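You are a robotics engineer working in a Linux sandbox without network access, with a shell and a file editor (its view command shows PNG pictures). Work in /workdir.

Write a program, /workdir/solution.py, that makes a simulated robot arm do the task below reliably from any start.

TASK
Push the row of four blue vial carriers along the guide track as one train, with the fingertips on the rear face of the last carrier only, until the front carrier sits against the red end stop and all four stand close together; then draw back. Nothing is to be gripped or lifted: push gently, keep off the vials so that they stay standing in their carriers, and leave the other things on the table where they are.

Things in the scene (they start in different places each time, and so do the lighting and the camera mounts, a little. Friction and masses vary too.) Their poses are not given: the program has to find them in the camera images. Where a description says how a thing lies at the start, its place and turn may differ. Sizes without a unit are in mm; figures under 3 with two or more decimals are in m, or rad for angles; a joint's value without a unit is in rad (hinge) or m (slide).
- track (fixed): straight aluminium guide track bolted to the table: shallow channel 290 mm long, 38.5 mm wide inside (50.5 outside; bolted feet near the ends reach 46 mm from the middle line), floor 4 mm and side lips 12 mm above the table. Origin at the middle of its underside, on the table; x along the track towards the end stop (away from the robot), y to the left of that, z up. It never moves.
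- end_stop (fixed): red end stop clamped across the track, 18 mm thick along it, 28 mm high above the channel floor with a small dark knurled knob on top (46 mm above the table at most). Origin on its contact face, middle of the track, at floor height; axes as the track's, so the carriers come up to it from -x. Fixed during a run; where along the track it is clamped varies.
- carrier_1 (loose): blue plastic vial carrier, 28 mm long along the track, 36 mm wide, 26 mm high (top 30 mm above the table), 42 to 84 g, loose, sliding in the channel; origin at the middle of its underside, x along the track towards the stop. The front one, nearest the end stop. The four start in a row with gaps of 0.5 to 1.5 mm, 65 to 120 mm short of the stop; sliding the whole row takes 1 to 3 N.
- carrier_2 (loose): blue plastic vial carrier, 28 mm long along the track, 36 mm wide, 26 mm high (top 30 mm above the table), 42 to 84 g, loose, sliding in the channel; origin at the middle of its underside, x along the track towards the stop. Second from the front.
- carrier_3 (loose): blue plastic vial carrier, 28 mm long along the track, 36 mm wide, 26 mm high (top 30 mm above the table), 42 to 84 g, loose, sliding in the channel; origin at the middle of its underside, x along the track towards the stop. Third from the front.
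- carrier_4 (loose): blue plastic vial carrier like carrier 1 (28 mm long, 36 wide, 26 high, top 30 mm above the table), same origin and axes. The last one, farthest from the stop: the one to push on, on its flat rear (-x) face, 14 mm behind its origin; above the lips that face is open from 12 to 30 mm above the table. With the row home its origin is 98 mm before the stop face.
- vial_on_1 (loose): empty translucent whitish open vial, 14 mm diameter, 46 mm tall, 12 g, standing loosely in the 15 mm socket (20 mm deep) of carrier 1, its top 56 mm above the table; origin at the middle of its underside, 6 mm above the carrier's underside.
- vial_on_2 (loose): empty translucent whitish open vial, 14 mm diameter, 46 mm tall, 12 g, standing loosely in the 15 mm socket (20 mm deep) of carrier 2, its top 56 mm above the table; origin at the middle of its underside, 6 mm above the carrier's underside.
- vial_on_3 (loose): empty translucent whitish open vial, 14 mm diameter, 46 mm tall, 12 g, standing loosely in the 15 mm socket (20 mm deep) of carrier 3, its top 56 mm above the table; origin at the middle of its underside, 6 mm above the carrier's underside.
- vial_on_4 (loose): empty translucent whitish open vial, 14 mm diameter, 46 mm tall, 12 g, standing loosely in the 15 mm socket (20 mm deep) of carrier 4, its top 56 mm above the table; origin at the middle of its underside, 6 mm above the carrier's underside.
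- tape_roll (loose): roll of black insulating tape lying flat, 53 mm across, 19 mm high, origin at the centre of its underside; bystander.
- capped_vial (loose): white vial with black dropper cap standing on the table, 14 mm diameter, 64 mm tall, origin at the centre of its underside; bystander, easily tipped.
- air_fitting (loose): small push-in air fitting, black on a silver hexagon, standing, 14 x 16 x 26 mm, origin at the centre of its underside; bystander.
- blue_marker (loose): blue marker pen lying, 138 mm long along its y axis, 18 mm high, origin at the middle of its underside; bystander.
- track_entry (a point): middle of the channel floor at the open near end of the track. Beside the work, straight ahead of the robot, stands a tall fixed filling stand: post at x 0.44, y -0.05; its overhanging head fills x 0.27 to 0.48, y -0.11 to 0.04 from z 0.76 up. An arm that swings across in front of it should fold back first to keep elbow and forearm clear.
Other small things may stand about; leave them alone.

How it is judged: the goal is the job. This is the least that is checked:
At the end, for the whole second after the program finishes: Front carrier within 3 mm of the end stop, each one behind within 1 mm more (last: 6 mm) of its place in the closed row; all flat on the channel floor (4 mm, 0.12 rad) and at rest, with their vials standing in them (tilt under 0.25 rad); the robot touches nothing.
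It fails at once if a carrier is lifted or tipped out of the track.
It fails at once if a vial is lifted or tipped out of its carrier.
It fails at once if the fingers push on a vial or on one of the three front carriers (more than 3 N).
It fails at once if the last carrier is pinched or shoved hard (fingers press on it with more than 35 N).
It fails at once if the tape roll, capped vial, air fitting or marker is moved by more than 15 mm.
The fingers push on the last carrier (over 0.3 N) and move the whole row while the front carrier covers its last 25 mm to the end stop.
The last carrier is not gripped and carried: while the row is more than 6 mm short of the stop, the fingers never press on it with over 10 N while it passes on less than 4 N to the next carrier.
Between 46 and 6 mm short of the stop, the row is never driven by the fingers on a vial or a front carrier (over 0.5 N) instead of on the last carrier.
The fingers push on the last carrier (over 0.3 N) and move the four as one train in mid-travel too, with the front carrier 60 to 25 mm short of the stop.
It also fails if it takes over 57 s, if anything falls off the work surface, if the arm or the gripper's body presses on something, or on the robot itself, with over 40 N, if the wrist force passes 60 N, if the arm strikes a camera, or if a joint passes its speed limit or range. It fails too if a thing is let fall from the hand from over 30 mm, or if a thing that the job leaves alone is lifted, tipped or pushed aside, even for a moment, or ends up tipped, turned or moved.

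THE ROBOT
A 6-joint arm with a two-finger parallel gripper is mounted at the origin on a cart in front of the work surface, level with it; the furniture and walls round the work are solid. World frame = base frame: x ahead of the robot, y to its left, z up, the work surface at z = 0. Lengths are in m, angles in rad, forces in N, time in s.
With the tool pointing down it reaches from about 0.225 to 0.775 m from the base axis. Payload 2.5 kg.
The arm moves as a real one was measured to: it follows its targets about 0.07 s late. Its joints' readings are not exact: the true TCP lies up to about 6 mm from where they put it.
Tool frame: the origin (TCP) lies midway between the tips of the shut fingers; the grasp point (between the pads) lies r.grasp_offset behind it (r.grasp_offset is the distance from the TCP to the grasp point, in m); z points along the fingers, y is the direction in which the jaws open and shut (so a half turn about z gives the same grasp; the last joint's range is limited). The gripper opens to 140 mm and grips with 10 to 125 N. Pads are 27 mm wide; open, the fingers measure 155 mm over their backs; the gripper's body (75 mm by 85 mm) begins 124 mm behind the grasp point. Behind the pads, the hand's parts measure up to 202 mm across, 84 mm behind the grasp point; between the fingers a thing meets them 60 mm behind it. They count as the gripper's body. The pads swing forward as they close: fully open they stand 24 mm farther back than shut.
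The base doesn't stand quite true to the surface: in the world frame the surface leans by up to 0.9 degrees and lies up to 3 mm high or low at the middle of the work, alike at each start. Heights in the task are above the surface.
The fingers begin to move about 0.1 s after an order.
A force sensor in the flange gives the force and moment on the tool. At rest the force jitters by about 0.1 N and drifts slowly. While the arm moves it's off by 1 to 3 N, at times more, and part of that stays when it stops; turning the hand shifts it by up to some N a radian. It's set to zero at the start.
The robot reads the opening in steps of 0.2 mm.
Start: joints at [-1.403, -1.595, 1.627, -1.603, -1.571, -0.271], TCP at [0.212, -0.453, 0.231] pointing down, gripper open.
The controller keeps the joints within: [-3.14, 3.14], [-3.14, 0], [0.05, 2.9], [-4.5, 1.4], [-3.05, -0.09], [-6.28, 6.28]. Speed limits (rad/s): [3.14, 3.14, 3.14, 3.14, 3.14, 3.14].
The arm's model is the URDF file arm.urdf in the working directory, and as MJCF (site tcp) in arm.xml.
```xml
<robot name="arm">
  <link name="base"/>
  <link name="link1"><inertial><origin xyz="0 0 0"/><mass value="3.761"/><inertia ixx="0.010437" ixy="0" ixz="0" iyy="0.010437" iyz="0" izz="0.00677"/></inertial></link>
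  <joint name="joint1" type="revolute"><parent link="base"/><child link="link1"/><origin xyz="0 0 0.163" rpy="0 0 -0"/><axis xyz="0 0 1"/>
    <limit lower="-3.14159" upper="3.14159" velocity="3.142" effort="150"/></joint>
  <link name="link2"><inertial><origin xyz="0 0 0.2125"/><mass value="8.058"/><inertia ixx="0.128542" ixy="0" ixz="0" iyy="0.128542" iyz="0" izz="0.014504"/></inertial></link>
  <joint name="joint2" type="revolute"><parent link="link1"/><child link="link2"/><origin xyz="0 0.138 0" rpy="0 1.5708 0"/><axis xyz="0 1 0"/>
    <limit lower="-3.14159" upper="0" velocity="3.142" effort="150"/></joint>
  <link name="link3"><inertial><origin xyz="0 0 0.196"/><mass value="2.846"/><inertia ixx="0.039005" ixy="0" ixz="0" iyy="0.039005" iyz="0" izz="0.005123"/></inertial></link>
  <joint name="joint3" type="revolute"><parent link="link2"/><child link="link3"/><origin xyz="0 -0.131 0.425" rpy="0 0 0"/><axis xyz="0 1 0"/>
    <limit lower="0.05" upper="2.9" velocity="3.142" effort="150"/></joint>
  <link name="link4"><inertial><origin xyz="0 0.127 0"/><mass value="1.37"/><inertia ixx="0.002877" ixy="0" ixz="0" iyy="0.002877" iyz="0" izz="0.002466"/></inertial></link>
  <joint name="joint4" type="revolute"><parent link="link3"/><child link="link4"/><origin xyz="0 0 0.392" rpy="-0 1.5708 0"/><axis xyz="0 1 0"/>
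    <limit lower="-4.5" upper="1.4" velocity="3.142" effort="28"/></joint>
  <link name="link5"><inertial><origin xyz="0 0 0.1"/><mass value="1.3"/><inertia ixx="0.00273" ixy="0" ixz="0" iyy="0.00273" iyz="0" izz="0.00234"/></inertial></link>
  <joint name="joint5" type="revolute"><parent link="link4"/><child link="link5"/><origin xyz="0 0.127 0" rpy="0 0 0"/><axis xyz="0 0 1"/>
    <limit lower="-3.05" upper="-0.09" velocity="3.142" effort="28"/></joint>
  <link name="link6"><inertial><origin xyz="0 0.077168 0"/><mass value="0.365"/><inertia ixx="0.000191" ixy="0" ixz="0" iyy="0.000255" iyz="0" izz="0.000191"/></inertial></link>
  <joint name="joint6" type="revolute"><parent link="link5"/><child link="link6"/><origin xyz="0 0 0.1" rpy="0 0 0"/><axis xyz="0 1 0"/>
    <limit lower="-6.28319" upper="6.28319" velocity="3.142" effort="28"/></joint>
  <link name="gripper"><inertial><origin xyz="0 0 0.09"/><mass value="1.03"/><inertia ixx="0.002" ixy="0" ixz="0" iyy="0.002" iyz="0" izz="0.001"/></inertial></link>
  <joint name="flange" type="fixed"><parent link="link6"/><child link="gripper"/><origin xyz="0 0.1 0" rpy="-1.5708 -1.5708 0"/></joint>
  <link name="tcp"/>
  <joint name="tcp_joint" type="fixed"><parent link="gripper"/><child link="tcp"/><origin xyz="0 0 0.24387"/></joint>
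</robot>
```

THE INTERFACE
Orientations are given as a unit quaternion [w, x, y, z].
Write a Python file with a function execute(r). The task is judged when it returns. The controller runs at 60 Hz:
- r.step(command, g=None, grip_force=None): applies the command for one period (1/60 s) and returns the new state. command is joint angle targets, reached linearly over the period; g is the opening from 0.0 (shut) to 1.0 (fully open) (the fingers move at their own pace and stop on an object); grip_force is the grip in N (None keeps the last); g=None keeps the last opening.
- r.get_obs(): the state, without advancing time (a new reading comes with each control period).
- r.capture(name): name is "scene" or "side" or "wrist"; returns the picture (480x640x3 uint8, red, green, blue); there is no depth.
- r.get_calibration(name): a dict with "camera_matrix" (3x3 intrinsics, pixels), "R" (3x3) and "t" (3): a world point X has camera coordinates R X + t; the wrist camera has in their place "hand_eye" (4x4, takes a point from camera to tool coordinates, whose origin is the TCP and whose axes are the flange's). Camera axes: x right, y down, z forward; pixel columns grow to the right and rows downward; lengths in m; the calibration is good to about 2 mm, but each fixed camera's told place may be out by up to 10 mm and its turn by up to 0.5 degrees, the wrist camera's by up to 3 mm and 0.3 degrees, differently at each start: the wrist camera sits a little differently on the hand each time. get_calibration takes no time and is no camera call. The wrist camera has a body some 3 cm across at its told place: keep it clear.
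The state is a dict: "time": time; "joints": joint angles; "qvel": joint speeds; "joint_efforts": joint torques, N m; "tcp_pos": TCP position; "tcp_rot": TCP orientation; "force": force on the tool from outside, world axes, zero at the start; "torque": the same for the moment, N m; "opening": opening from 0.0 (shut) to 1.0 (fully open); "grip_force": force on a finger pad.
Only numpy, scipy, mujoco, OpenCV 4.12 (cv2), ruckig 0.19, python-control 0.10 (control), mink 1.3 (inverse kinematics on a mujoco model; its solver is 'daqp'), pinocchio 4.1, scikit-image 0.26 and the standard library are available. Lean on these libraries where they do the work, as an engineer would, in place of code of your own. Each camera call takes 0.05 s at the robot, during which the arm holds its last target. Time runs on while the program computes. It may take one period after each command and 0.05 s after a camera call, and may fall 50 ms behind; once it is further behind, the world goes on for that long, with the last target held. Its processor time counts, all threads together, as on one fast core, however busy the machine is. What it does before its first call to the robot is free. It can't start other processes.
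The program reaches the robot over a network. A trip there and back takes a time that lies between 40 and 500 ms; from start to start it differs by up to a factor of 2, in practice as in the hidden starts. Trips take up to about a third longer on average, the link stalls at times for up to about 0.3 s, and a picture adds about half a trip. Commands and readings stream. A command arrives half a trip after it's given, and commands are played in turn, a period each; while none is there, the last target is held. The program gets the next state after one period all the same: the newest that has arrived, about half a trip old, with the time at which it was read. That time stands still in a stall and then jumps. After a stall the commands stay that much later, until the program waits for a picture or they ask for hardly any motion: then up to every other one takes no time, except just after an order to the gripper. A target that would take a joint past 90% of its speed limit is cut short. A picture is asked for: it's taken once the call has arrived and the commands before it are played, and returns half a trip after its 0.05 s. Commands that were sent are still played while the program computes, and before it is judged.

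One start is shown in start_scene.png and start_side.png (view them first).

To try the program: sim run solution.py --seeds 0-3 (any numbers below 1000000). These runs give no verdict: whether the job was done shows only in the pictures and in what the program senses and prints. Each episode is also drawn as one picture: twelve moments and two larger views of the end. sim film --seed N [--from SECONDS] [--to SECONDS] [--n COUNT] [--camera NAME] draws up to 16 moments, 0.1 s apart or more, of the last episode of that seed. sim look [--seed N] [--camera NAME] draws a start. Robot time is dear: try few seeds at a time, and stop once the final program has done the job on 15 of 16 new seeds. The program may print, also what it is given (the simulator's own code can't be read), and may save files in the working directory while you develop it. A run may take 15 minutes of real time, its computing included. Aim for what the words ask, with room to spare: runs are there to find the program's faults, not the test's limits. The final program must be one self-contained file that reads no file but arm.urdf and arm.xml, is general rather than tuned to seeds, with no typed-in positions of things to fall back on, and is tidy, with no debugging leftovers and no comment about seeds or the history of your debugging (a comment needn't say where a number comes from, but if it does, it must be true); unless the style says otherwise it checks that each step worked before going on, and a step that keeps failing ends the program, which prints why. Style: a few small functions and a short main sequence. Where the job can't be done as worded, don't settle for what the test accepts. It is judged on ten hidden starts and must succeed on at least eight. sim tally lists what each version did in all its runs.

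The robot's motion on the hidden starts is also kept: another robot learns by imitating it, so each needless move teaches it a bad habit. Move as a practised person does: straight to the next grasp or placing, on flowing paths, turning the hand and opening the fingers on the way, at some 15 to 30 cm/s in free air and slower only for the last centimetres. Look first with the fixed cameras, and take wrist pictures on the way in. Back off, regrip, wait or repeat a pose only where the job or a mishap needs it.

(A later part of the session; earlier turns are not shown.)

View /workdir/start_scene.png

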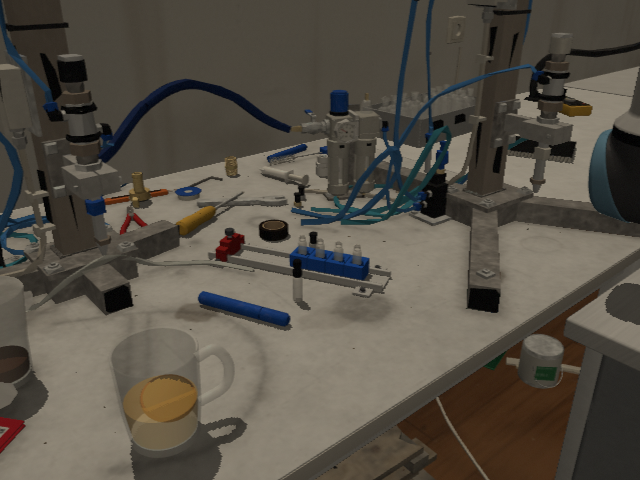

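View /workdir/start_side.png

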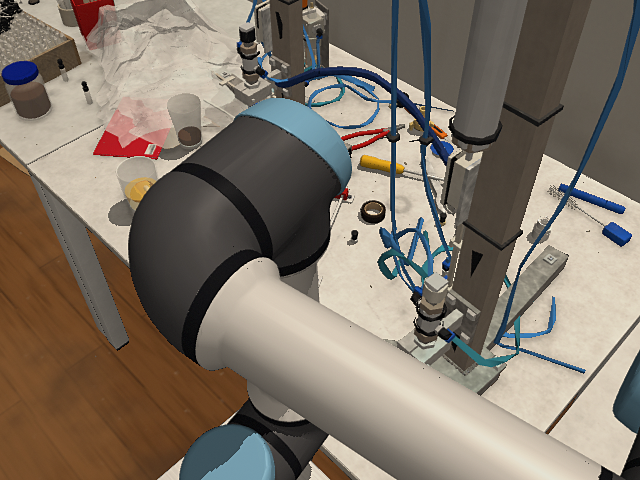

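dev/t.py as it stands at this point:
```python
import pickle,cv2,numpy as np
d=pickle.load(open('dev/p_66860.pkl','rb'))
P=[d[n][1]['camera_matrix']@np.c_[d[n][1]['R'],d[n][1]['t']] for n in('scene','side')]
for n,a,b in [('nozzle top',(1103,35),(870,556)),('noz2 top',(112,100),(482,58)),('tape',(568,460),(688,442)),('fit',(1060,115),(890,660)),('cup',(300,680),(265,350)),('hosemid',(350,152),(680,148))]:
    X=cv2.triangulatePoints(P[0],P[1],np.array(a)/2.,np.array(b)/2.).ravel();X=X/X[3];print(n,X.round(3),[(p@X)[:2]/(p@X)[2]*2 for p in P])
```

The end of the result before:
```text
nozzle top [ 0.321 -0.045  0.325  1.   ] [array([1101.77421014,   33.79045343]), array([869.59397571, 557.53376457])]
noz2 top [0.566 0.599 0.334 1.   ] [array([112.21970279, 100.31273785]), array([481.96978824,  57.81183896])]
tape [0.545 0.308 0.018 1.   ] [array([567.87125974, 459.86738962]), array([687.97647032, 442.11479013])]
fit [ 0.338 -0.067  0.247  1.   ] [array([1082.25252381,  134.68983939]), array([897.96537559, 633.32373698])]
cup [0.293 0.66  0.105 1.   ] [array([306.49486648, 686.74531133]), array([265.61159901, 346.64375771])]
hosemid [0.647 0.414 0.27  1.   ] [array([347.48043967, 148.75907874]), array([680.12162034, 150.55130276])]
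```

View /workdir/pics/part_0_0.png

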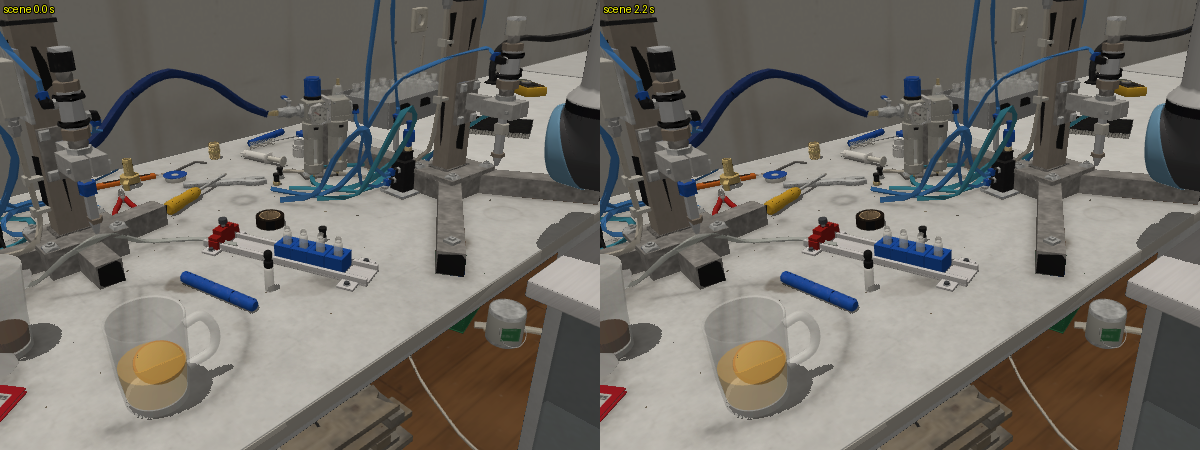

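```bash
cd /workdir; cat > dev/base.py <<'E'
import cv2, mink, mujoco
import numpy as np
from scipy.interpolate import CubicSpline
from scipy.spatial.transform import Rotation
import pickle
DT=1/60
MODEL=mujoco.MjModel.from_xml_path("arm.xml")
def hand_rot(yaw,lean): return Rotation.from_euler("ZYX",[yaw,-lean,np.pi]).as_matrix()
class Arm:
    def __init__(s,r):
        s.r=r; s.config=mink.Configuration(MODEL); s.task=mink.FrameTask("tcp","site",1.0,1.0)
        s.obs=r.get_obs(); s.config.update(s.obs["joints"])
    def go(s,pose):
        s.task.set_target(mink.SE3.from_rotation_and_translation(mink.SO3.from_matrix(hand_rot(*pose[3:])),pose[:3]))
        for _ in range(2):
            s.config.integrate_inplace(mink.solve_ik(s.config,[s.task],1.0,"daqp",1e-9,limits=[]),1.0)
        s.obs=s.r.step(s.config.q,g=0.0); return s.obs
def masks(im):
    h,s,v=cv2.split(cv2.cvtColor(im,cv2.COLOR_RGB2HSV))
    return (h>100)&(h<125)&(s>110)&(v>25), ((h<8)|(h>170))&(s>130)&(v>35)
def bp(c,uv,z):
    K,R,t=c['camera_matrix'],c['R'],c['t'];C=-R.T@t;d=R.T@np.linalg.solve(K,[*uv,1]);return C+d*(z-C[2])/d[2]
def coarse(im,c):
    out=[]
    for m in masks(im):
        n,l,st,ce=cv2.connectedComponentsWithStats(m.astype(np.uint8))
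        out.append([(l==i,bp(c,ce[i],.02)) for i in range(1,n) if st[i,4]>100])
    best=(0,)
    for mb,b in out[0]:
        for mr,r in out[1]:
            if not .11<np.linalg.norm(r-b)<.21: continue
            yaw=np.arctan2(*(r-b)[1::-1]); R=Rotation.from_euler('z',yaw).as_matrix()
            P=np.array([[x,y,z] for x in(-.0575,.0575) for y in (-.018,.018) for z in (-.009,.01)])@R.T+b
            u=(P@c['R'].T+c['t'])@c['camera_matrix'].T;u=u[:,:2]/u[:,2:]
            s=cv2.fillConvexPoly(np.zeros(im.shape[:2],np.uint8),cv2.convexHull(u.round().astype(np.int32)),1)>0
            iou=(s&mb).sum()/(s|mb).sum()
            if iou>best[0]: best=(iou,b,r,yaw)
    return best
def glide(arm,pts,speed,log=None):
    pts=np.array(pts); s=np.r_[0,np.cumsum(np.linalg.norm(np.diff(pts[:,:3],axis=0),axis=1))]
    sp=CubicSpline(s,pts,bc_type='natural')
    import ruckig
    i=ruckig.InputParameter(1);i.target_position=[s[-1]];i.max_velocity=[speed];i.max_acceleration=[.6];i.max_jerk=[3.]
    tr=ruckig.Trajectory(1);ruckig.Ruckig(1).calculate(i,tr)
    for t in np.arange(DT,tr.duration+DT,DT):
        p=sp(tr.at_time(min(t,tr.duration))[0][0]);o=arm.go(p)
        if log is not None: log.append((p,o))
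def execute(r):
    arm=Arm(r); c=r.get_calibration('scene'); im=r.capture('scene')
    iou,b,rd,yaw=coarse(im,c); print(iou,b,rd,yaw)
    u=np.array([np.cos(yaw),np.sin(yaw),0])
    p0=arm.obs['tcp_pos']; y0=np.arctan2(p0[1],p0[0])
    h=b-u*(.0575+.04); h[2]=.14
    log=[]
    glide(arm,[[*p0,y0,0],[.228,-.15,.30,-.5,0],[.235,.05,.30,.1,0.05],[*h,yaw,np.radians(27)]],.28,log)
    w=r.capture('wrist');o=r.get_obs()
    w2=r.capture('wrist');o2=r.get_obs()
    print(o['time'],o['tcp_pos'],o2['tcp_pos'],h,o['opening'])
    pickle.dump(dict(scene=(im,c),side=(r.capture('side'),r.get_calibration('side')),w=w,w2=w2,o=o,o2=o2,wc=r.get_calibration('wrist'),log=log,co=(b,rd,yaw)),open('/workdir/dev/h_%d.pkl'%(int(im.sum())%100000),'wb'))
E
cat > dev/t.py <<'E'
import sys,glob;sys.path.insert(0,'dev')
from base import *
for f in glob.glob('dev/p_*.pkl'):
    print(coarse(*pickle.load(open(f,'rb'))['scene']))
class R:
    def __init__(s): s.q=np.array([-1.403, -1.595, 1.627, -1.603, -1.571, -0.271]);s.Q=[]
    def get_obs(s): return dict(joints=s.q)
    def step(s,q,g): s.Q.append(q.copy()); return {}
r=R();a=Arm(r);log=[]
glide(a,[[.212,-.453,.231,-1.132,0],[.228,-.15,.30,-.5,0],[.235,.05,.30,.1,0.05],[.32,.29,.14,.6,.47]],.28,log)
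Q=np.array(r.Q);print(abs(np.diff(Q,axis=0)).max(0)*60)
d=mujoco.MjData(MODEL)
for q,(p,_) in list(zip(Q,log))[::15]:
    d.qpos[:]=q;mujoco.mj_kinematics(MODEL,d);print(q.round(2),p.round(3),d.xpos[3].round(2),d.xpos[4].round(2),d.xpos[6].round(2))
E
python3 dev/t.py
```

```text
(np.float64(0.693464974141984), array([0.37982311, 0.33073437, 0.02      ]), array([0.53100784, 0.39720525, 0.02      ]), np.float64(0.4142275404841764))
(np.float64(0.7174929840972872), array([0.41690131, 0.39361097, 0.02      ]), array([0.52595635, 0.48527273, 0.02      ]), np.float64(0.6989582897553889))
(0,)
(np.float64(0.7093358999037536), array([0.42179837, 0.36712613, 0.02      ]), array([0.51695516, 0.48167509, 0.02      ]), np.float64(0.8776091232328846))
[1.17292929 0.54402692 0.62093877 1.33440938 0.10019835 0.43348749]
[-1.4  -1.59  1.63 -1.6  -1.57 -0.27] [ 0.212 -0.453  0.231 -1.132 -0.   ] [0.01 0.01 0.59] [ 0.07 -0.38  0.57] [ 0.21 -0.45  0.57]
[-1.4  -1.61  1.64 -1.6  -1.57 -0.28] [ 0.213 -0.444  0.233 -1.117 -0.   ] [0.   0.02 0.59] [ 0.07 -0.37  0.58] [ 0.21 -0.44  0.58]
[-1.38 -1.7   1.69 -1.56 -1.57 -0.33] [ 0.216 -0.402  0.245 -1.044 -0.   ] [-0.    0.06  0.58] [ 0.07 -0.33  0.59] [ 0.22 -0.4   0.59]
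[-1.33 -1.83  1.75 -1.49 -1.57 -0.4 ] [ 0.22  -0.337  0.262 -0.926 -0.001] [-0.02  0.11  0.57] [ 0.07 -0.27  0.61] [ 0.22 -0.34  0.61]
[-1.27 -1.96  1.79 -1.4  -1.57 -0.48] [ 0.224 -0.269  0.278 -0.79  -0.001] [-0.04  0.16  0.56] [ 0.07 -0.21  0.62] [ 0.22 -0.27  0.62]
[-1.18 -2.08  1.82 -1.31 -1.57 -0.55] [ 0.227 -0.2    0.292 -0.631 -0.001] [-0.07  0.19  0.53] [ 0.07 -0.16  0.64] [ 0.23 -0.2   0.64]
[-1.05 -2.18  1.83 -1.22 -1.57 -0.61] [ 0.228 -0.129  0.303 -0.442  0.   ] [-0.11  0.21  0.51] [ 0.07 -0.11  0.65] [ 0.23 -0.13  0.65]
[-0.86 -2.25  1.83 -1.16 -1.57 -0.63] [ 0.228 -0.058  0.309 -0.226  0.006] [-0.17  0.21  0.49] [ 0.07 -0.06  0.65] [ 0.23 -0.06  0.65]
[-0.59 -2.29  1.85 -1.16 -1.56 -0.58] [ 0.231  0.012  0.307 -0.011  0.027] [-0.23  0.16  0.48] [ 0.07 -0.04  0.65] [0.22 0.01 0.65]
[-0.31 -2.29  1.91 -1.25 -1.54 -0.48] [0.239 0.077 0.292 0.174 0.074] [-0.27  0.09  0.48] [ 0.08 -0.02  0.63] [0.21 0.07 0.63]
[-0.07 -2.29  2.01 -1.44 -1.51 -0.38] [0.255 0.137 0.264 0.319 0.152] [-0.28  0.03  0.48] [0.1  0.   0.59] [0.21 0.12 0.6 ]
[ 0.11 -2.27  2.15 -1.69 -1.49 -0.31] [0.275 0.193 0.226 0.433 0.251] [-0.27 -0.02  0.49] [0.11 0.02 0.54] [0.2  0.16 0.56]
[ 0.23 -2.21  2.3  -2.01 -1.47 -0.27] [0.298 0.245 0.182 0.526 0.364] [-0.25 -0.05  0.5 ] [0.13 0.04 0.47] [0.19 0.18 0.5 ]
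[ 0.3  -2.14  2.41 -2.27 -1.45 -0.26] [0.315 0.28  0.149 0.585 0.447] [-0.22 -0.06  0.52] [0.14 0.05 0.42] [0.19 0.2  0.46]
[ 0.31 -2.11  2.43 -2.35 -1.44 -0.26] [0.32 0.29 0.14 0.6  0.47] [-0.21 -0.06  0.53] [0.14 0.05 0.4 ] [0.19 0.2  0.45]
```

```bash
cd /workdir; cat > dev/t.py <<'E'
import sys,glob;sys.path.insert(0,'dev')
from base import *
o=[]
for f in glob.glob('dev/p_*.pkl'):
    im,c=pickle.load(open(f,'rb'))['scene']
    b,r=masks(im);v=im.copy();v[b]=(0,255,255);v[r]=(255,255,0);o.append(cv2.resize(v[170:370,150:470],None,fx=2,fy=2,interpolation=0))
    hsv=cv2.cvtColor(im,cv2.COLOR_RGB2HSV)[220:290,200:400].reshape(-1,3)
    print(np.percentile(hsv[(abs(hsv[:,0]-112.)<12)&(hsv[:,1]>70)],[5,25,50,75,95],axis=0).T,np.percentile(hsv[(abs(hsv[:,0]-90.)>82)&(hsv[:,1]>70)],[5,25,50,75,95],axis=0).T)
cv2.imwrite('dev/a.png',np.vstack([np.hstack(o[:2]),np.hstack(o[2:])])[...,::-1])
E
python3 dev/t.py
```

View /workdir/dev/a.png

```text
[[109.   110.   110.   110.   111.  ]
 [122.   205.   209.   212.   220.  ]
 [ 46.    83.    84.    93.25 104.  ]] [[  0.    1.    1.    2.    6. ]
 [104.6 206.  212.  217.  232. ]
 [ 44.   47.   60.   94.  117. ]]
[[108. 109. 109. 109. 110.]
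 [115. 202. 206. 213. 223.]
 [ 45.  48.  51. 100. 105.]] [[  0.    1.    1.    2.    4. ]
 [100.5 203.  209.  215.  226. ]
 [ 41.   46.   51.   82.5 107. ]]
[[110. 111. 111. 112. 112.]
 [ 98. 126. 129. 157. 164.]
 [ 65.  77.  78. 111. 118.]] [[  1.     1.     2.     3.     4.  ]
 [ 91.95 100.   108.   132.5  157.  ]
 [ 60.    62.    69.    91.   108.  ]]
[[108.   108.   108.   109.   109.  ]
 [113.25 198.   203.   207.   214.  ]
 [ 66.    68.    69.   112.   118.  ]] [[  0.   1.   2.   2.   6.]
 [106. 206. 212. 219. 228.]
 [ 30.  51.  58.  78. 102.]]
```

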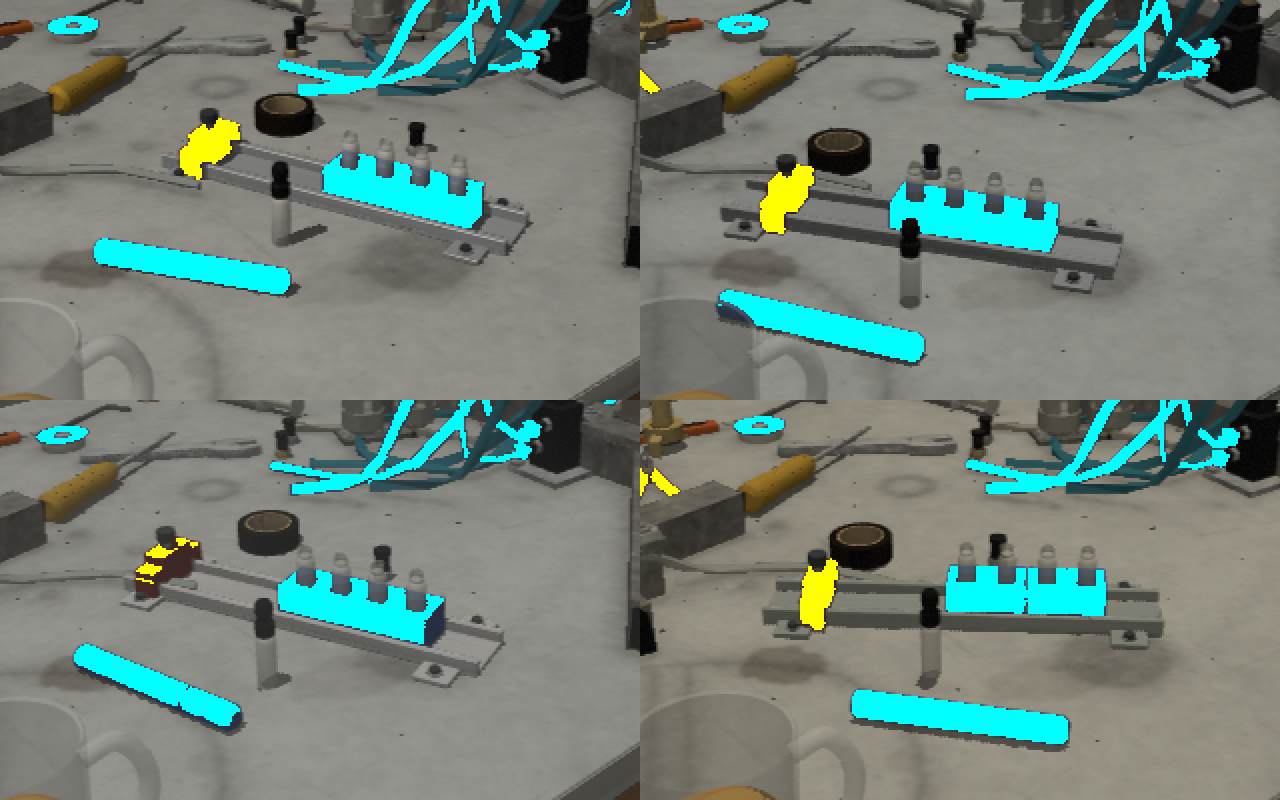

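```bash
cd /workdir; python3 - <<'E'
s=open('dev/base.py').read()
s=s.replace("return (h>100)&(h<125)&(s>110)&(v>25), ((h<8)|(h>170))&(s>130)&(v>35)","c=np.ptp(im,axis=2)>14\n    return [cv2.morphologyEx((m&c&(s>65)).astype(np.uint8),cv2.MORPH_CLOSE,np.ones((5,5)))>0 for m in ((h>100)&(h<125),(h<8)|(h>170))]")
open('dev/base.py','w').write(s)
E
python3 -c "
import sys,glob;sys.path.insert(0,'dev')
from base import *
for f in glob.glob('dev/p_*.pkl'):
    print(coarse(*pickle.load(open(f,'rb'))['scene']))"; sim run dev/base.py --seeds 0-2; ls pics dev
```

```text
(np.float64(0.7439961575408262), array([0.38068865, 0.33018318, 0.02      ]), array([0.53135645, 0.39698318, 0.02      ]), np.float64(0.4173180086872008))
(np.float64(0.7765258215962442), array([0.41785509, 0.39313159, 0.02      ]), array([0.52533856, 0.48572753, 0.02      ]), np.float64(0.7111269034998922))
(np.float64(0.75), array([0.38191559, 0.35436153, 0.02      ]), array([0.53631694, 0.41497969, 0.02      ]), np.float64(0.3741119101858406))
(np.float64(0.7548879351454458), array([0.42205177, 0.36608809, 0.02      ]), array([0.51752359, 0.48112284, 0.02      ]), np.float64(0.8780646514840105))
seed 0: ran (6.17 s)
  peaks (forces smoothed over 0.04 s; joint_speed as a share of its limit): {'wrist_N': 0.93, 'joint_speed': 0.43}
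  printed:
    0.75 [0.38191559 0.35436153 0.02      ] [0.53631694 0.41497969 0.02      ] 0.3741119101858406
    4.1917 [0.29112799 0.31874867 0.13998334] [0.2911575  0.31873445 0.14001229] [0.29115942 0.31873054 0.14      ] 0.0
seed 1: ran (5.95 s)
  peaks (forces smoothed over 0.04 s; joint_speed as a share of its limit): {'wrist_N': 2.72, 'joint_speed': 0.38}
  printed:
    0.7548879351454458 [0.42205177 0.36608809 0.02      ] [0.51752359 0.48112284 0.02      ] 0.8780646514840105
    4.075 [0.3597557  0.29105363 0.13995131] [0.35977054 0.29106756 0.1399959 ] [0.35978421 0.29106142 0.14      ] 0.0
seed 2: ran (5.86 s)
  peaks (forces smoothed over 0.04 s; joint_speed as a share of its limit): {'wrist_N': 1.06, 'joint_speed': 0.44}
  printed:
    0.7439961575408262 [0.38068865 0.33018318 0.02      ] [0.53135645 0.39698318 0.02      ] 0.4173180086872008
    3.9917 [0.29151379 0.29066196 0.13994006] [0.29155251 0.2906753  0.14000644] [0.29155617 0.29066544 0.14      ] 0.0
seed 0 drawn, picture: /workdir/pics/film_7_0.png
seed 1 drawn, picture: /workdir/pics/film_7_1.png
seed 2 drawn, picture: /workdir/pics/film_7_2.png
3 run
dev:
a.png
b.png
base.py
h_49892.pkl
h_66860.pkl
h_71876.pkl
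p_33435.pkl
p_49892.pkl
p_66860.pkl
p_71876.pkl
probe.py
scene.png
side.png
t.py
v.py

pics:
film_7_0.png
film_7_1.png
film_7_2.png
look_1.png
part_0_0.png
```

```bash
cd /workdir; python3 -c "
import pickle,glob,cv2,numpy as np
D=[pickle.load(open(f,'rb')) for f in sorted(glob.glob('dev/h_*.pkl'))]
cv2.imwrite('dev/a.png',np.vstack([np.hstack([d['w'] for d in D]),np.hstack([d['side'][0] for d in D])])[...,::-1])
cv2.imwrite('dev/b.png',np.hstack([cv2.resize(d['w'][0:400,220:400],None,fx=3,fy=3,interpolation=0) for d in D])[...,::-1])
for d in D: print(np.array([o['force'] for p,o in d['log'][::20]]).round(1).T,d['o']['force'])
"
```

View /workdir/dev/a.png

View /workdir/dev/b.png

View /workdir/pics/film_7_1.png

```text
[[ 0.  -0.6  0.3  1.3  1.9  2.8  3.9  1.9  1.2  0.1 -2.4]
 [-0.  -0.3  0.1  1.3  3.5  4.1  6.2  8.7 10.2  9.7 10.4]
 [-0.1 -0.1 -0.9 -0.2  0.3  2.1 -0.8  0.5  1.3  0.8  1.5]] [-3.07358085  9.92429277  2.39346946]
[[ -0.   -0.1  -0.9  -2.   -4.6  -6.2  -9.2 -10.7 -11.  -11.5 -11.2]
 [ -0.   -0.5  -1.2  -0.3   0.3  -1.2  -2.6  -4.1  -7.   -7.4  -6.9]
 [  0.1  -1.   -1.4  -0.3  -0.   -0.5   0.6  -0.3  -1.2  -1.6  -3.5]] [-11.42405787  -6.59059485  -3.87526697]
[[-0.1 -0.1 -0.1 -0.9  1.1  0.3  0.4 -0.6 -1.1 -1.8 -0.6]
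 [-0.2 -1.1 -0.7 -0.8  0.7  1.2  3.7  2.6  3.1  2.4  3.8]
 [ 0.2 -0.3 -0.2 -0.6 -1.2 -0.6  0.2  0.8 -0.1  0.6  0.8]] [-1.59925046  2.74899934  1.25983045]
```

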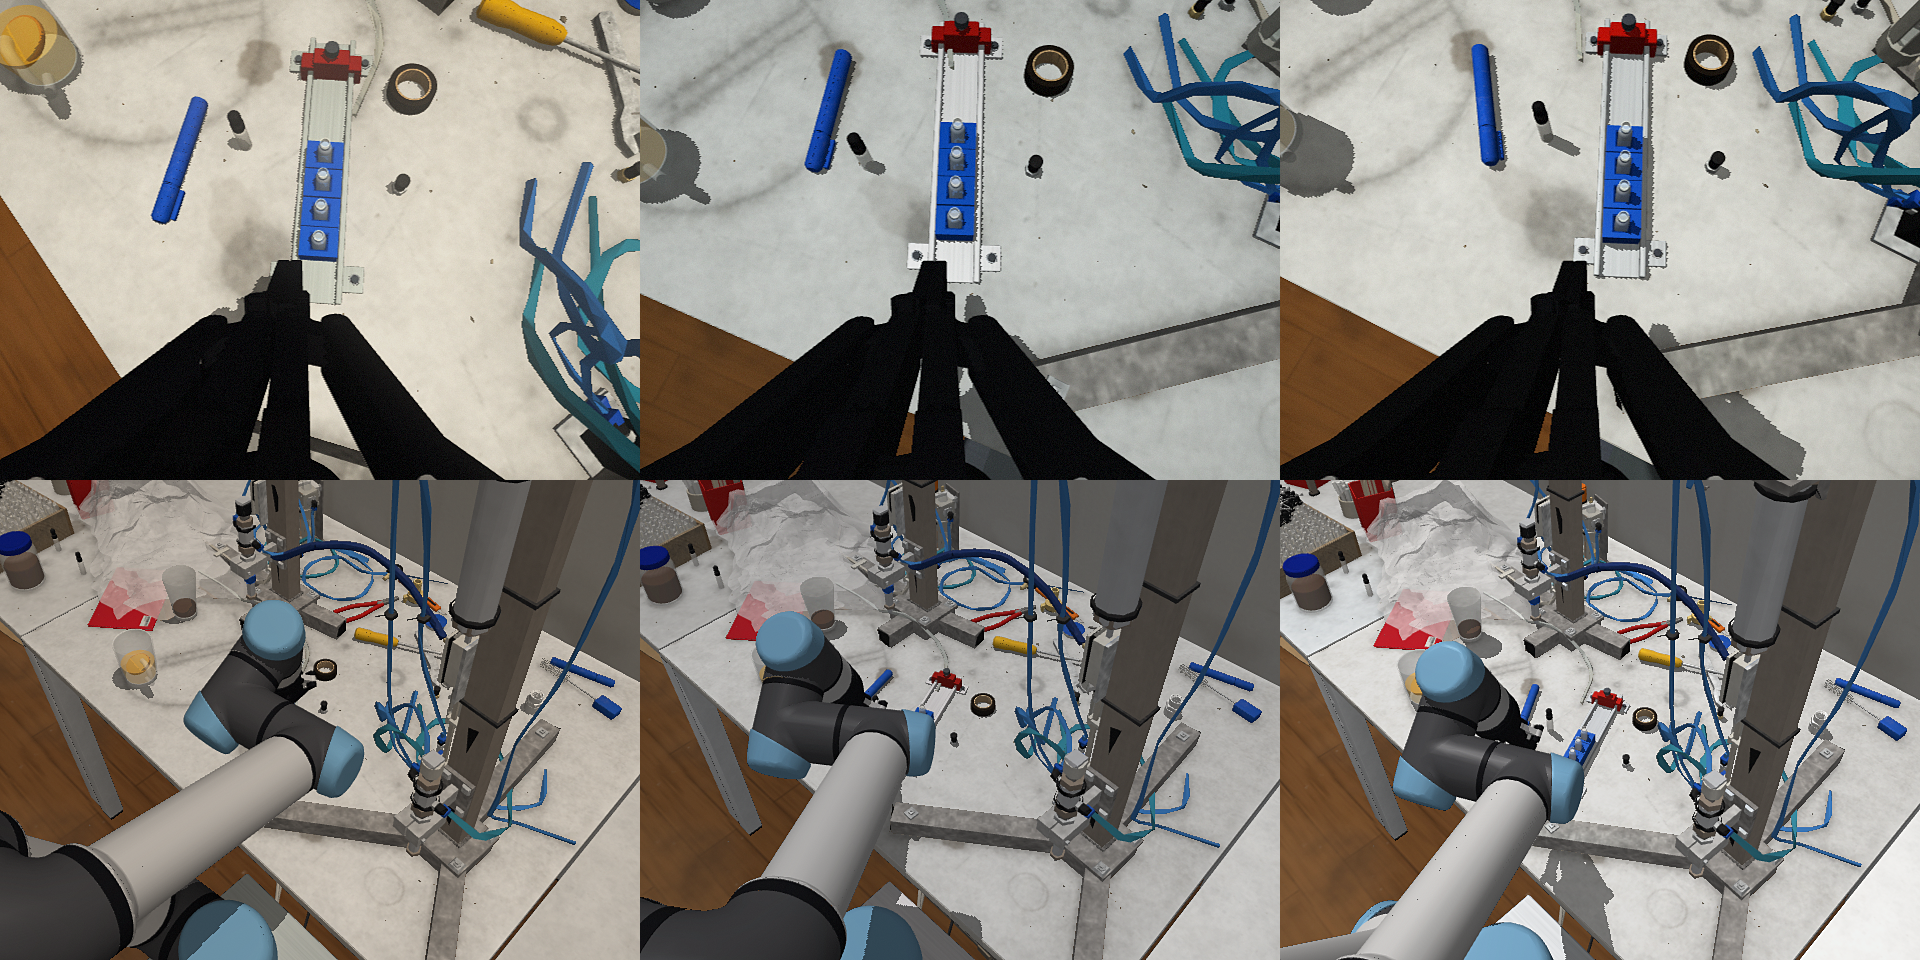

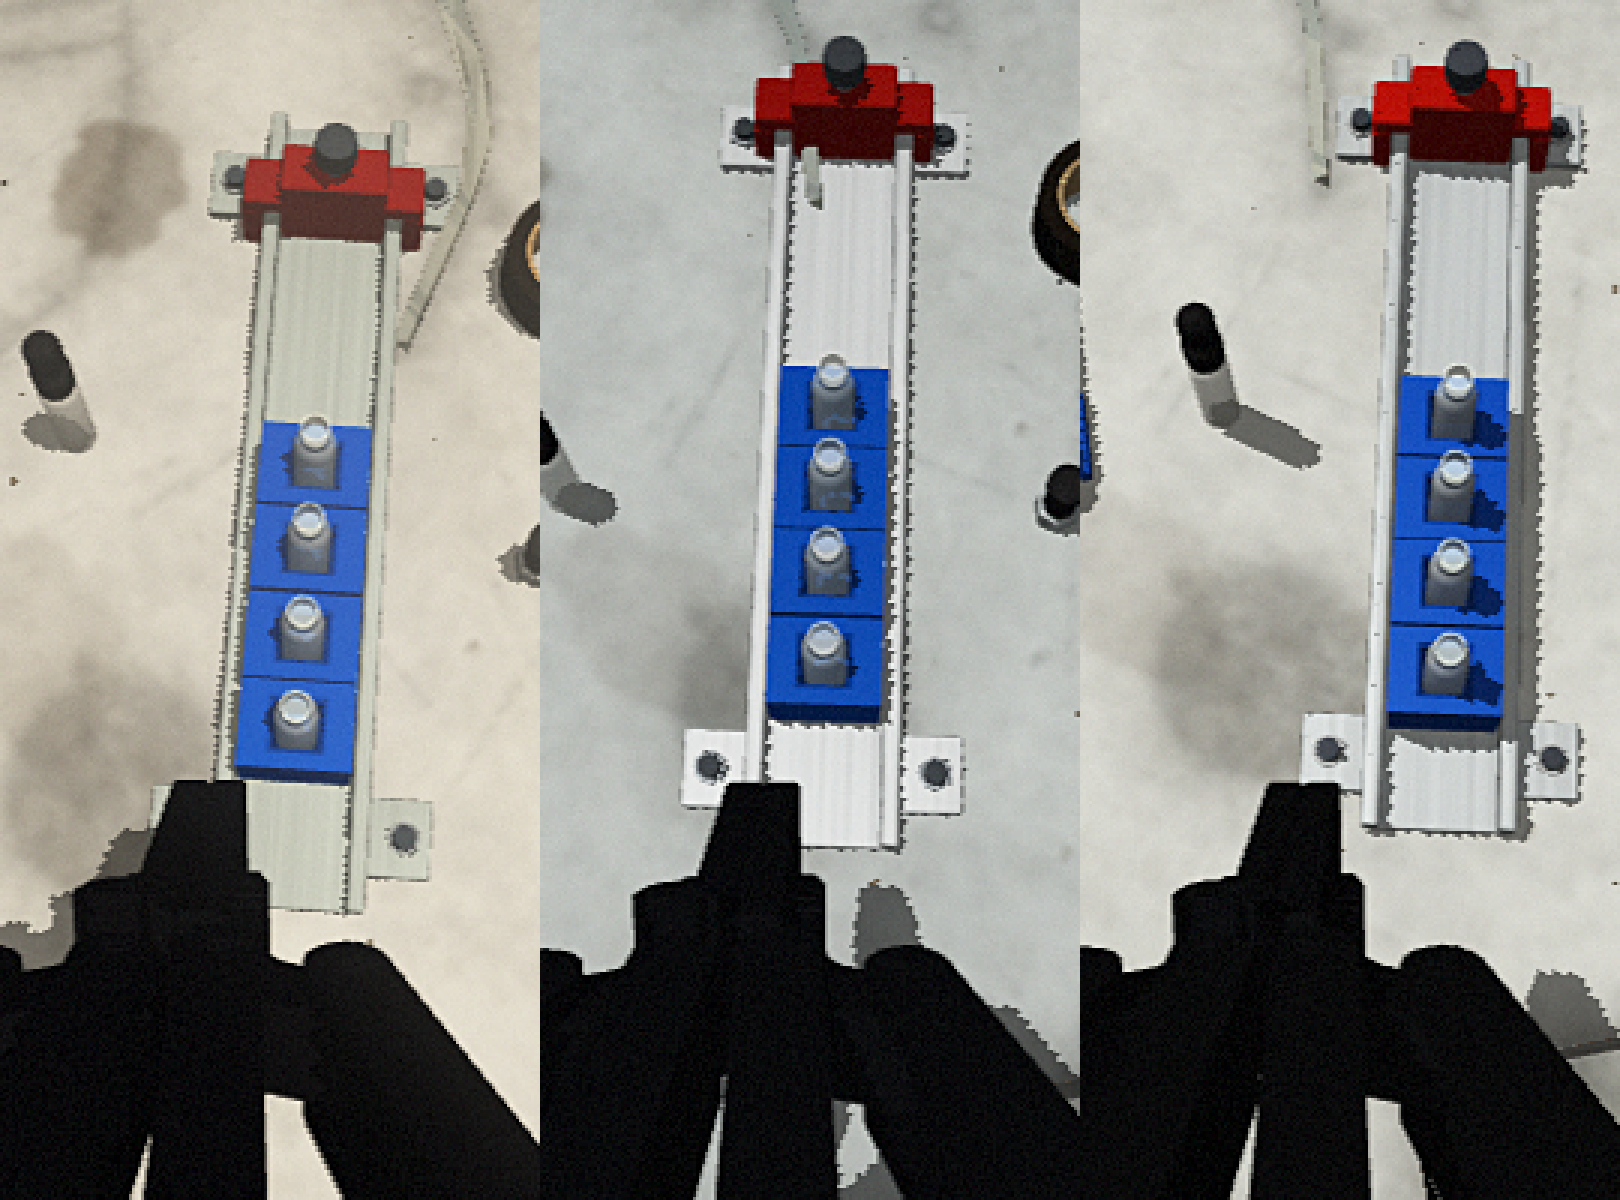

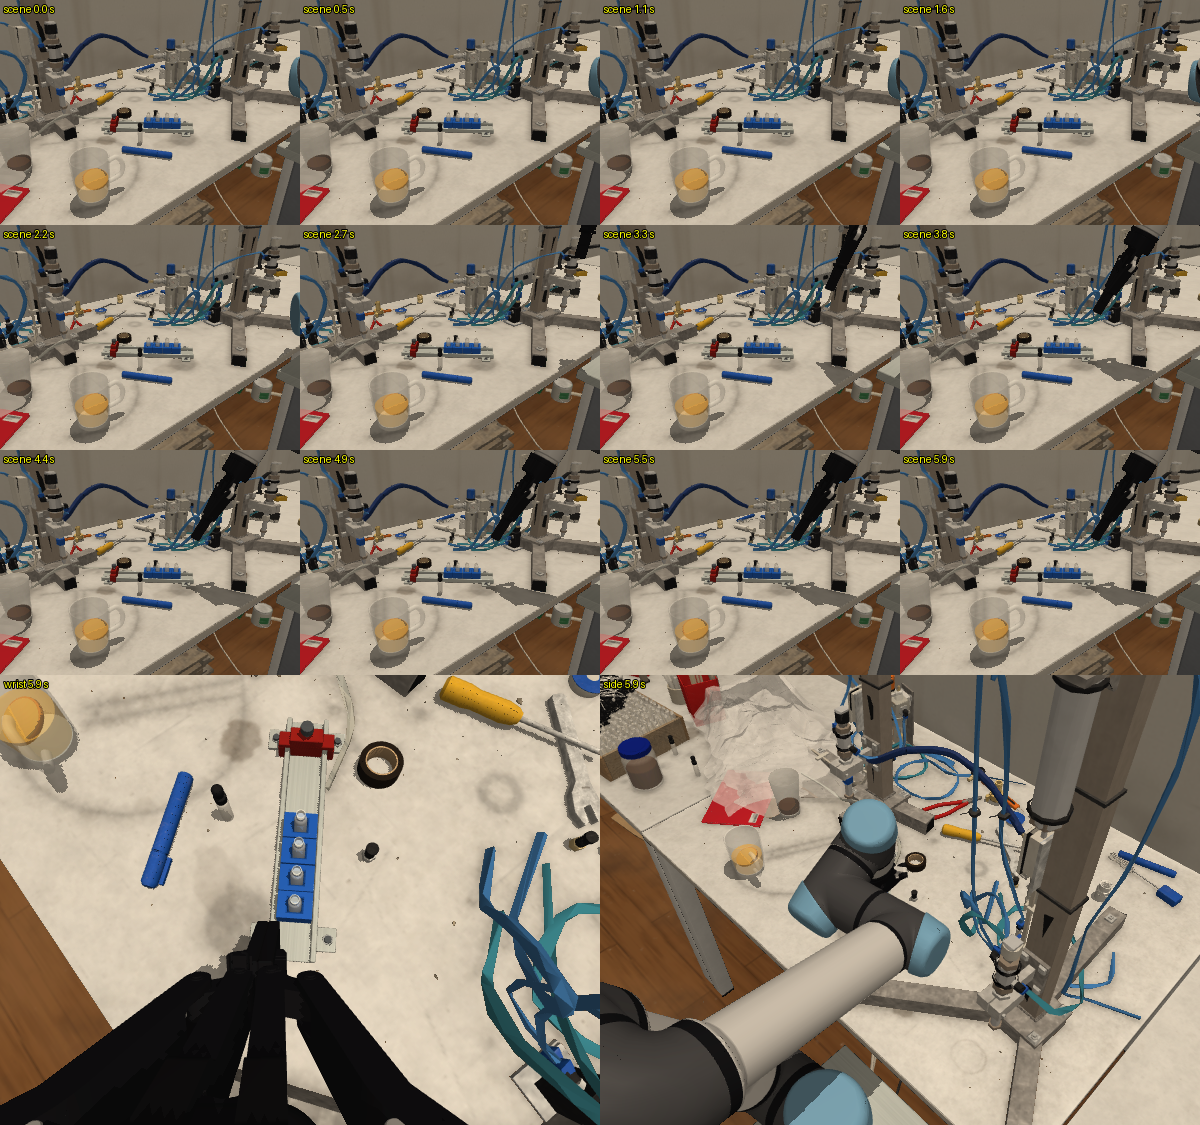

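```bash
cd /workdir; cat > solution.py <<'E'
"""Push a row of four vial carriers along its track against the end stop.

The scene camera finds the row, a wrist picture on the way in measures it, the shut
fingertips push it until they feel the stop, and a last wrist picture checks the result.
A hand pose is [x, y, z, yaw, lean]: the place of the fingertips' leading edge, the
direction in which it pushes, and how far the hand leans back from upright.
"""
from collections import namedtuple

import cv2
import mink
import mujoco
import numpy as np
import ruckig
from scipy.interpolate import BPoly
from scipy.spatial.transform import Rotation
from skimage.measure import find_contours

DT = 1 / 60
UP = np.array([0.0, 0.0, 1.0])
MODEL = mujoco.MjModel.from_xml_path("arm.xml")

FLOOR_Z, CARRIER_TOP_Z, STOP_TOP_Z = 0.004, 0.030, 0.032
ROW_CLOSED, ROW_LOOSE, ROW_WIDTH = 0.112, 0.115, 0.036
STOP_THICKNESS = 0.018
TIP_EDGE = np.array([0.0135, 0.0, 0.0])  # leading edge of the pads, in the tool frame

FOLDED_X = 0.215  # the hand passes this close to the base, in front of the filling stand
LOOK_LEAN, PUSH_LEAN = np.radians(29), np.radians(12)
PUSH_Z = 0.019  # above the lips, yet low enough not to tip a carrier
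FREE_SPEED, PUSH_SPEED, CREEP_SPEED = 0.28, 0.045, 0.004
CREEP_ZONE = 0.006  # the stop is felt for within this distance of where it was seen
MAX_LEAD = 0.0015  # creeping commands run at most this far ahead of the newest reading
STOP_FORCE, JAM_FORCE = 4.0, 12.0
HOME_TOLERANCE = 0.002
TRIES = 3

# rear: on the table under the middle of the row's rear face; axis: unit vector towards
# the stop; length: of the row; gap: from the front carrier to the stop.
Row = namedtuple("Row", "rear axis length gap")
Camera = namedtuple("Camera", "matrix rotation centre")  # rotation: camera to world


class Failure(Exception):
    """A step did not work."""


# ---------------------------------------------------------------- seeing

def take_picture(r, name):
    """Return a picture and the camera's pose in the world."""
    image, told = r.capture(name), r.get_calibration(name)
    if name != "wrist":
        return image, Camera(told["camera_matrix"], told["R"].T, -told["R"].T @ told["t"])
    state, mount = r.get_obs(), told["hand_eye"]
    tool = Rotation.from_quat(state["tcp_rot"], scalar_first=True).as_matrix()
    return image, Camera(told["camera_matrix"], tool @ mount[:3, :3],
                         state["tcp_pos"] + tool @ mount[:3, 3])


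def on_plane(camera, pixels, z):
    """World points at height z seen at the given pixels."""
    rays = np.insert(pixels, 2, 1.0, axis=-1) @ (camera.rotation @ np.linalg.inv(camera.matrix)).T
    return camera.centre + rays * (z - camera.centre[2]) / rays[..., 2:]


def box_overlap(camera, hull, centre, axis, size):
    """Intersection over union of a blob's hull and the outline of a box along the axis."""
    corners = (np.indices((2, 2, 2)).reshape(3, -1).T - 0.5) * size
    corners = centre + corners @ [axis, np.cross(UP, axis), UP]
    seen = (corners - camera.centre) @ camera.rotation @ camera.matrix.T
    box = cv2.convexHull(np.float32(seen[:, :2] / seen[:, 2:]))
    shared = cv2.intersectConvexConvex(box, np.float32(hull))[0]
    return shared / (cv2.contourArea(box) + cv2.contourArea(hull) - shared)


def coloured_blobs(image, camera, hue):
    """Convex hull and rough world position of each patch of the given OpenCV hue."""
    h, s, _ = cv2.split(cv2.cvtColor(image, cv2.COLOR_RGB2HSV).astype(np.int16))
    v = cv2.split(image)
    chroma = np.maximum.reduce(v) - np.minimum.reduce(v)
    mask = (abs((h - hue + 90) % 180 - 90) < 9) & (s > 65) & (chroma > 14)
    mask = cv2.morphologyEx(np.uint8(mask), cv2.MORPH_CLOSE, np.ones((5, 5)))
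    blobs = []
    for contour in cv2.findContours(mask, cv2.RETR_EXTERNAL, cv2.CHAIN_APPROX_SIMPLE)[0]:
        if cv2.contourArea(contour) > 100:
            hull = cv2.convexHull(contour)
            m = cv2.moments(hull)
            blobs.append((hull, on_plane(camera, np.array([m["m10"], m["m01"]]) / m["m00"], 0.02)))
    return blobs


def find_row(image, camera):
    """Pick the blue and red patches shaped like row and stop; return a rough Row and both hulls."""
    best_score, best = 0.3, None
    reds = coloured_blobs(image, camera, hue=0)
    for blue, middle in coloured_blobs(image, camera, hue=111):
        for red, stop in reds:
            distance = np.linalg.norm(stop - middle)
            if not 0.05 < distance < 0.22:
                continue
            axis = (stop - middle) / distance
            score = (box_overlap(camera, blue, middle, axis, [ROW_LOOSE, ROW_WIDTH, 0.02])
                     * box_overlap(camera, red, stop, axis, [STOP_THICKNESS, 0.06, 0.024]))
            if score > best_score:
                rear = middle * [1, 1, 0] - axis * ROW_LOOSE / 2
                gap = distance - (ROW_LOOSE + STOP_THICKNESS) / 2
                best_score, best = score, (Row(rear, axis, ROW_LOOSE, gap), blue, red)
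    if best is None:
        raise Failure("no row of blue carriers with a red stop in the picture")
    return best


def outline(image, hull):
    """Sub-pixel edge points of the coloured patch inside the hull."""
    saturation = cv2.cvtColor(image, cv2.COLOR_RGB2HSV)[..., 1]
    inside = cv2.fillConvexPoly(np.zeros_like(saturation), hull, 1)
    level = 0.4 * np.percentile(saturation[inside > 0], 70)
    near = cv2.dilate(inside, np.ones((5, 5))) > 0
    return np.vstack(find_contours(saturation, level, mask=near))[:, ::-1]


def far_edge(points, direction):
    """Coordinate, along the direction, of the outline's farthest straight edge."""
    along = points @ direction
    return np.median(along[along > np.percentile(along, 99) - 0.001])


def measure_row(image, camera, table_z=None):
    """Measure the row in a wrist picture; an unknown table height follows from its length."""
    rough, *hulls = find_row(image, camera)
    blue, red = (outline(image, hull) for hull in hulls)

    def measured(z, axis):
        left = np.cross(UP, axis)
        top, foot = (on_plane(camera, blue, z + h) for h in (CARRIER_TOP_Z, FLOOR_Z))
        stop_top, stop_wings = (on_plane(camera, red, z + h) for h in (STOP_TOP_Z, 0.02))
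        rear = -min(far_edge(top, -axis), far_edge(foot, -axis))
        front = far_edge(top, axis)
        face = far_edge(stop_top, axis) - STOP_THICKNESS
        side, stop_side = ((far_edge(p, left) - far_edge(p, -left)) / 2 for p in (top, stop_wings))
        span = (face + STOP_THICKNESS / 2 - (rear + front) / 2) * axis + (stop_side - side) * left
        return Row(rear * axis + side * left + z * UP, span / np.linalg.norm(span),
                   front - rear, face - front)

    axis = measured(0.0, rough.axis).axis
    if table_z is None:
        low, high = (measured(z, axis).length for z in (-0.01, 0.01))
        by_length = np.interp(ROW_LOOSE, [high, low], [0.01, -0.01])
        table_z = 0.7 * by_length  # the gaps vary, so some weight stays on the nominal z = 0
    return measured(table_z, axis)


def look(r, name, interpret):
    """Interpret a picture from the named camera, taking another if it makes no sense."""
    for _ in range(TRIES):
        try:
            return interpret(*take_picture(r, name))
        except Failure as failure:
            reason = failure
    raise Failure(f"{name} camera: {reason}")


# ---------------------------------------------------------------- moving

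class Arm:
    """Streams hand poses to the robot, with the fingers shut."""

    def __init__(self, r):
        self.r, self.state, self.speed = r, r.get_obs(), 0.0
        self.configuration = mink.Configuration(MODEL, self.state["joints"])
        self.task = mink.FrameTask("tcp", "site", position_cost=1.0, orientation_cost=1.0)
        tool = Rotation.from_quat(self.state["tcp_rot"], scalar_first=True)
        yaw, pitch, _ = tool.as_euler("ZYX")
        self.pose = np.r_[self.tip(), yaw, -pitch]

    def tip(self):
        """Where the newest reading puts the fingertips' leading edge."""
        tool = Rotation.from_quat(self.state["tcp_rot"], scalar_first=True)
        return self.state["tcp_pos"] + tool.apply(TIP_EDGE)

    def step(self, pose):
        tool = mink.SO3.from_rpy_radians(np.pi, -pose[4], pose[3])
        self.task.set_target(
            mink.SE3.from_rotation_and_translation(tool, pose[:3] - tool.apply(TIP_EDGE)))
        for _ in range(2):
            change = mink.solve_ik(self.configuration, [self.task], 1.0, "daqp", 1e-9, limits=[])
            self.configuration.integrate_inplace(change, 1.0)
        self.pose, self.state = pose, self.r.step(self.configuration.q, g=0.0)

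    def glide(self, controls, speed, end_speed=0.0, accel=0.6, force_limit=np.inf):
        """Follow the Bezier curve from the present pose; return False if a force cuts it short."""
        curve = BPoly(np.array([self.pose, *controls])[:, None], [0, 1])(np.linspace(0, 1, 400))
        arc = np.r_[0, np.cumsum(np.linalg.norm(np.diff(curve[:, :3], axis=0), axis=1))]
        goal, timing = ruckig.InputParameter(1), ruckig.Trajectory(1)
        goal.current_velocity, goal.target_velocity = [self.speed], [end_speed]
        goal.target_position, goal.max_velocity = [arc[-1]], [speed]
        goal.max_acceleration, goal.max_jerk = [accel], [6 * accel]
        ruckig.Ruckig(1).calculate(goal, timing)
        force_before, self.speed = self.state["force"], 0.0
        for t in np.linspace(0, timing.duration, int(np.ceil(timing.duration / DT)) + 1)[1:]:
            travelled = timing.at_time(t)[0][0]
            self.step(np.array([np.interp(travelled, arc, column) for column in curve.T]))
            if np.linalg.norm(self.state["force"] - force_before) > force_limit:
                return False
        self.speed = end_speed
        return True


def hand_pose(row, along, height, lean=PUSH_LEAN):
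    """Hand pose over the track, `along` ahead of the row's rear face."""
    return np.r_[row.rear + along * row.axis + height * UP,
                 np.arctan2(row.axis[1], row.axis[0]), lean]


def swing_in(arm, row):
    """Pass the filling stand folded and come down to a view of the row and the stop."""
    view = hand_pose(row, -0.028, 0.15, LOOK_LEAN)
    arm.glide([[FOLDED_X, -0.15, 0.34, -0.6, 0.0], [FOLDED_X, 0.15, 0.37, 0.45, 0.0], view],
              FREE_SPEED)
    

def push_home(arm, row):
    """Curve down behind the row and push it until the stop is felt."""
    home = row.length + row.gap - ROW_CLOSED
    approach = [hand_pose(row, -0.025, 0.05), hand_pose(row, -0.032, PUSH_Z),
                hand_pose(row, -0.010, PUSH_Z)]
    end_speed = PUSH_SPEED if home > 2 * CREEP_ZONE else CREEP_SPEED
    arm.glide(approach[:2] + [approach[2]], 0.2, end_speed, accel=0.4)
    if not arm.glide([hand_pose(row, home - CREEP_ZONE, PUSH_Z)], PUSH_SPEED, CREEP_SPEED,
                     accel=0.15, force_limit=JAM_FORCE):
        return
    along, resistance = home - CREEP_ZONE, []
    while along < home + CREEP_ZONE:
        reached = (arm.tip() - row.rear) @ row.axis
        along = max(along, min(along + CREEP_SPEED * DT, reached + MAX_LEAD))
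        arm.step(hand_pose(row, along, PUSH_Z))
        resistance.append(-arm.state["force"] @ row.axis)
        if resistance[-1] - np.median(resistance) > STOP_FORCE:
            return


def draw_back(arm, row):
    """Leave the rear face straight back, then rise to a view of the row."""
    along = (arm.pose[:3] - row.rear) @ row.axis
    arm.speed = 0.0
    arm.glide([hand_pose(row, along - 0.03, PUSH_Z), hand_pose(row, along - 0.035, 0.11)], 0.2)


def execute(r):
    arm = Arm(r)
    try:
        swing_in(arm, look(r, "scene", find_row)[0])
        row = look(r, "wrist", measure_row)
        print(row)
        for _ in range(TRIES):
            push_home(arm, row)
            draw_back(arm, row)
            row = look(r, "wrist", lambda *picture: measure_row(*picture, table_z=row.rear[2]))
            print(row)
            if row.gap < HOME_TOLERANCE:
                return
        raise Failure(f"the row stays {row.gap * 1000:.1f} mm short of the stop")
    except Failure as failure:
        print(f"Stopped: {failure}")
E
cat > dev/t.py <<'E'
import sys,glob,pickle,time;sys.path.insert(0,'.')
from solution import *
np.set_printoptions(precision=4,suppress=True)
class F:
    def __init__(s,im,c,o=None): s.capture=lambda n:im; s.get_calibration=lambda n:c; s.get_obs=lambda:o
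for f in sorted(glob.glob('dev/p_*.pkl')):
    t=time.time();print(find_row(*take_picture(F(*pickle.load(open(f,'rb'))['scene']),'scene'))[0],time.time()-t)
for f in sorted(glob.glob('dev/h_*.pkl')):
    d=pickle.load(open(f,'rb'))
    for w,o in(('w','o'),('w2','o2')):
        p=take_picture(F(d[w],d['wc'],d[o]),'wrist');t=time.time()
        print(measure_row(*p),time.time()-t)
    print('  ',measure_row(*p,0.))
E
python3 dev/t.py
```

```text
Row(rear=array([0.3783, 0.3541, 0.    ]), axis=array([0.7465, 0.6654, 0.    ]), length=0.115, gap=np.float64(0.0732583779548393)) 0.036870718002319336
Row(rear=array([0.3893, 0.3185, 0.    ]), axis=array([0.6196, 0.7849, 0.    ]), length=0.115, gap=np.float64(0.08289658803467473)) 0.012126922607421875
Row(rear=array([0.3316, 0.329 , 0.    ]), axis=array([ 0.9201,  0.3918, -0.    ]), length=0.115, gap=np.float64(0.09727249335559124)) 0.012484312057495117
Row(rear=array([0.3312, 0.3024, 0.    ]), axis=array([ 0.902 ,  0.4318, -0.    ]), length=0.115, gap=np.float64(0.09643735395916181)) 0.01378774642944336
Row(rear=array([ 0.3903,  0.3076, -0.0021]), axis=array([0.6864, 0.7272, 0.    ]), length=np.float64(0.11469217647469787), gap=np.float64(0.08486470636836652)) 0.021930694580078125
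Row(rear=array([ 0.3899,  0.3072, -0.0025]), axis=array([0.6874, 0.7263, 0.    ]), length=np.float64(0.11463487258419736), gap=np.float64(0.08506662965224965)) 0.019366025924682617
   Row(rear=array([0.3897, 0.3069, 0.    ]), axis=array([0.6874, 0.7263, 0.    ]), length=np.float64(0.11378290861399121), gap=np.float64(0.08431548511916542))
Row(rear=array([ 0.3434,  0.3289, -0.0019]), axis=array([0.9415, 0.3371, 0.    ]), length=np.float64(0.11471662896377882), gap=np.float64(0.09802518987180264)) 0.01868462562561035
Row(rear=array([ 0.3431,  0.3284, -0.0016]), axis=array([0.9398, 0.3417, 0.    ]), length=np.float64(0.1147612383770974), gap=np.float64(0.09775140890884348)) 0.038915157318115234
   Row(rear=array([0.3428, 0.3283, 0.    ]), axis=array([0.9398, 0.3417, 0.    ]), length=np.float64(0.1142041279236583), gap=np.float64(0.09720689385194559))
Row(rear=array([ 0.351 ,  0.2789, -0.003 ]), axis=array([0.9296, 0.3685, 0.    ]), length=np.float64(0.11456124610039764), gap=np.float64(0.10036762002623323)) 0.01855778694152832
Row(rear=array([ 0.3509,  0.2786, -0.0035]), axis=array([0.9278, 0.3732, 0.    ]), length=np.float64(0.11449095028042683), gap=np.float64(0.1004904594382332)) 0.020821571350097656
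   Row(rear=array([0.3502, 0.2784, 0.    ]), axis=array([0.9278, 0.3732, 0.    ]), length=np.float64(0.11330316760142273), gap=np.float64(0.09929837655271267))
```

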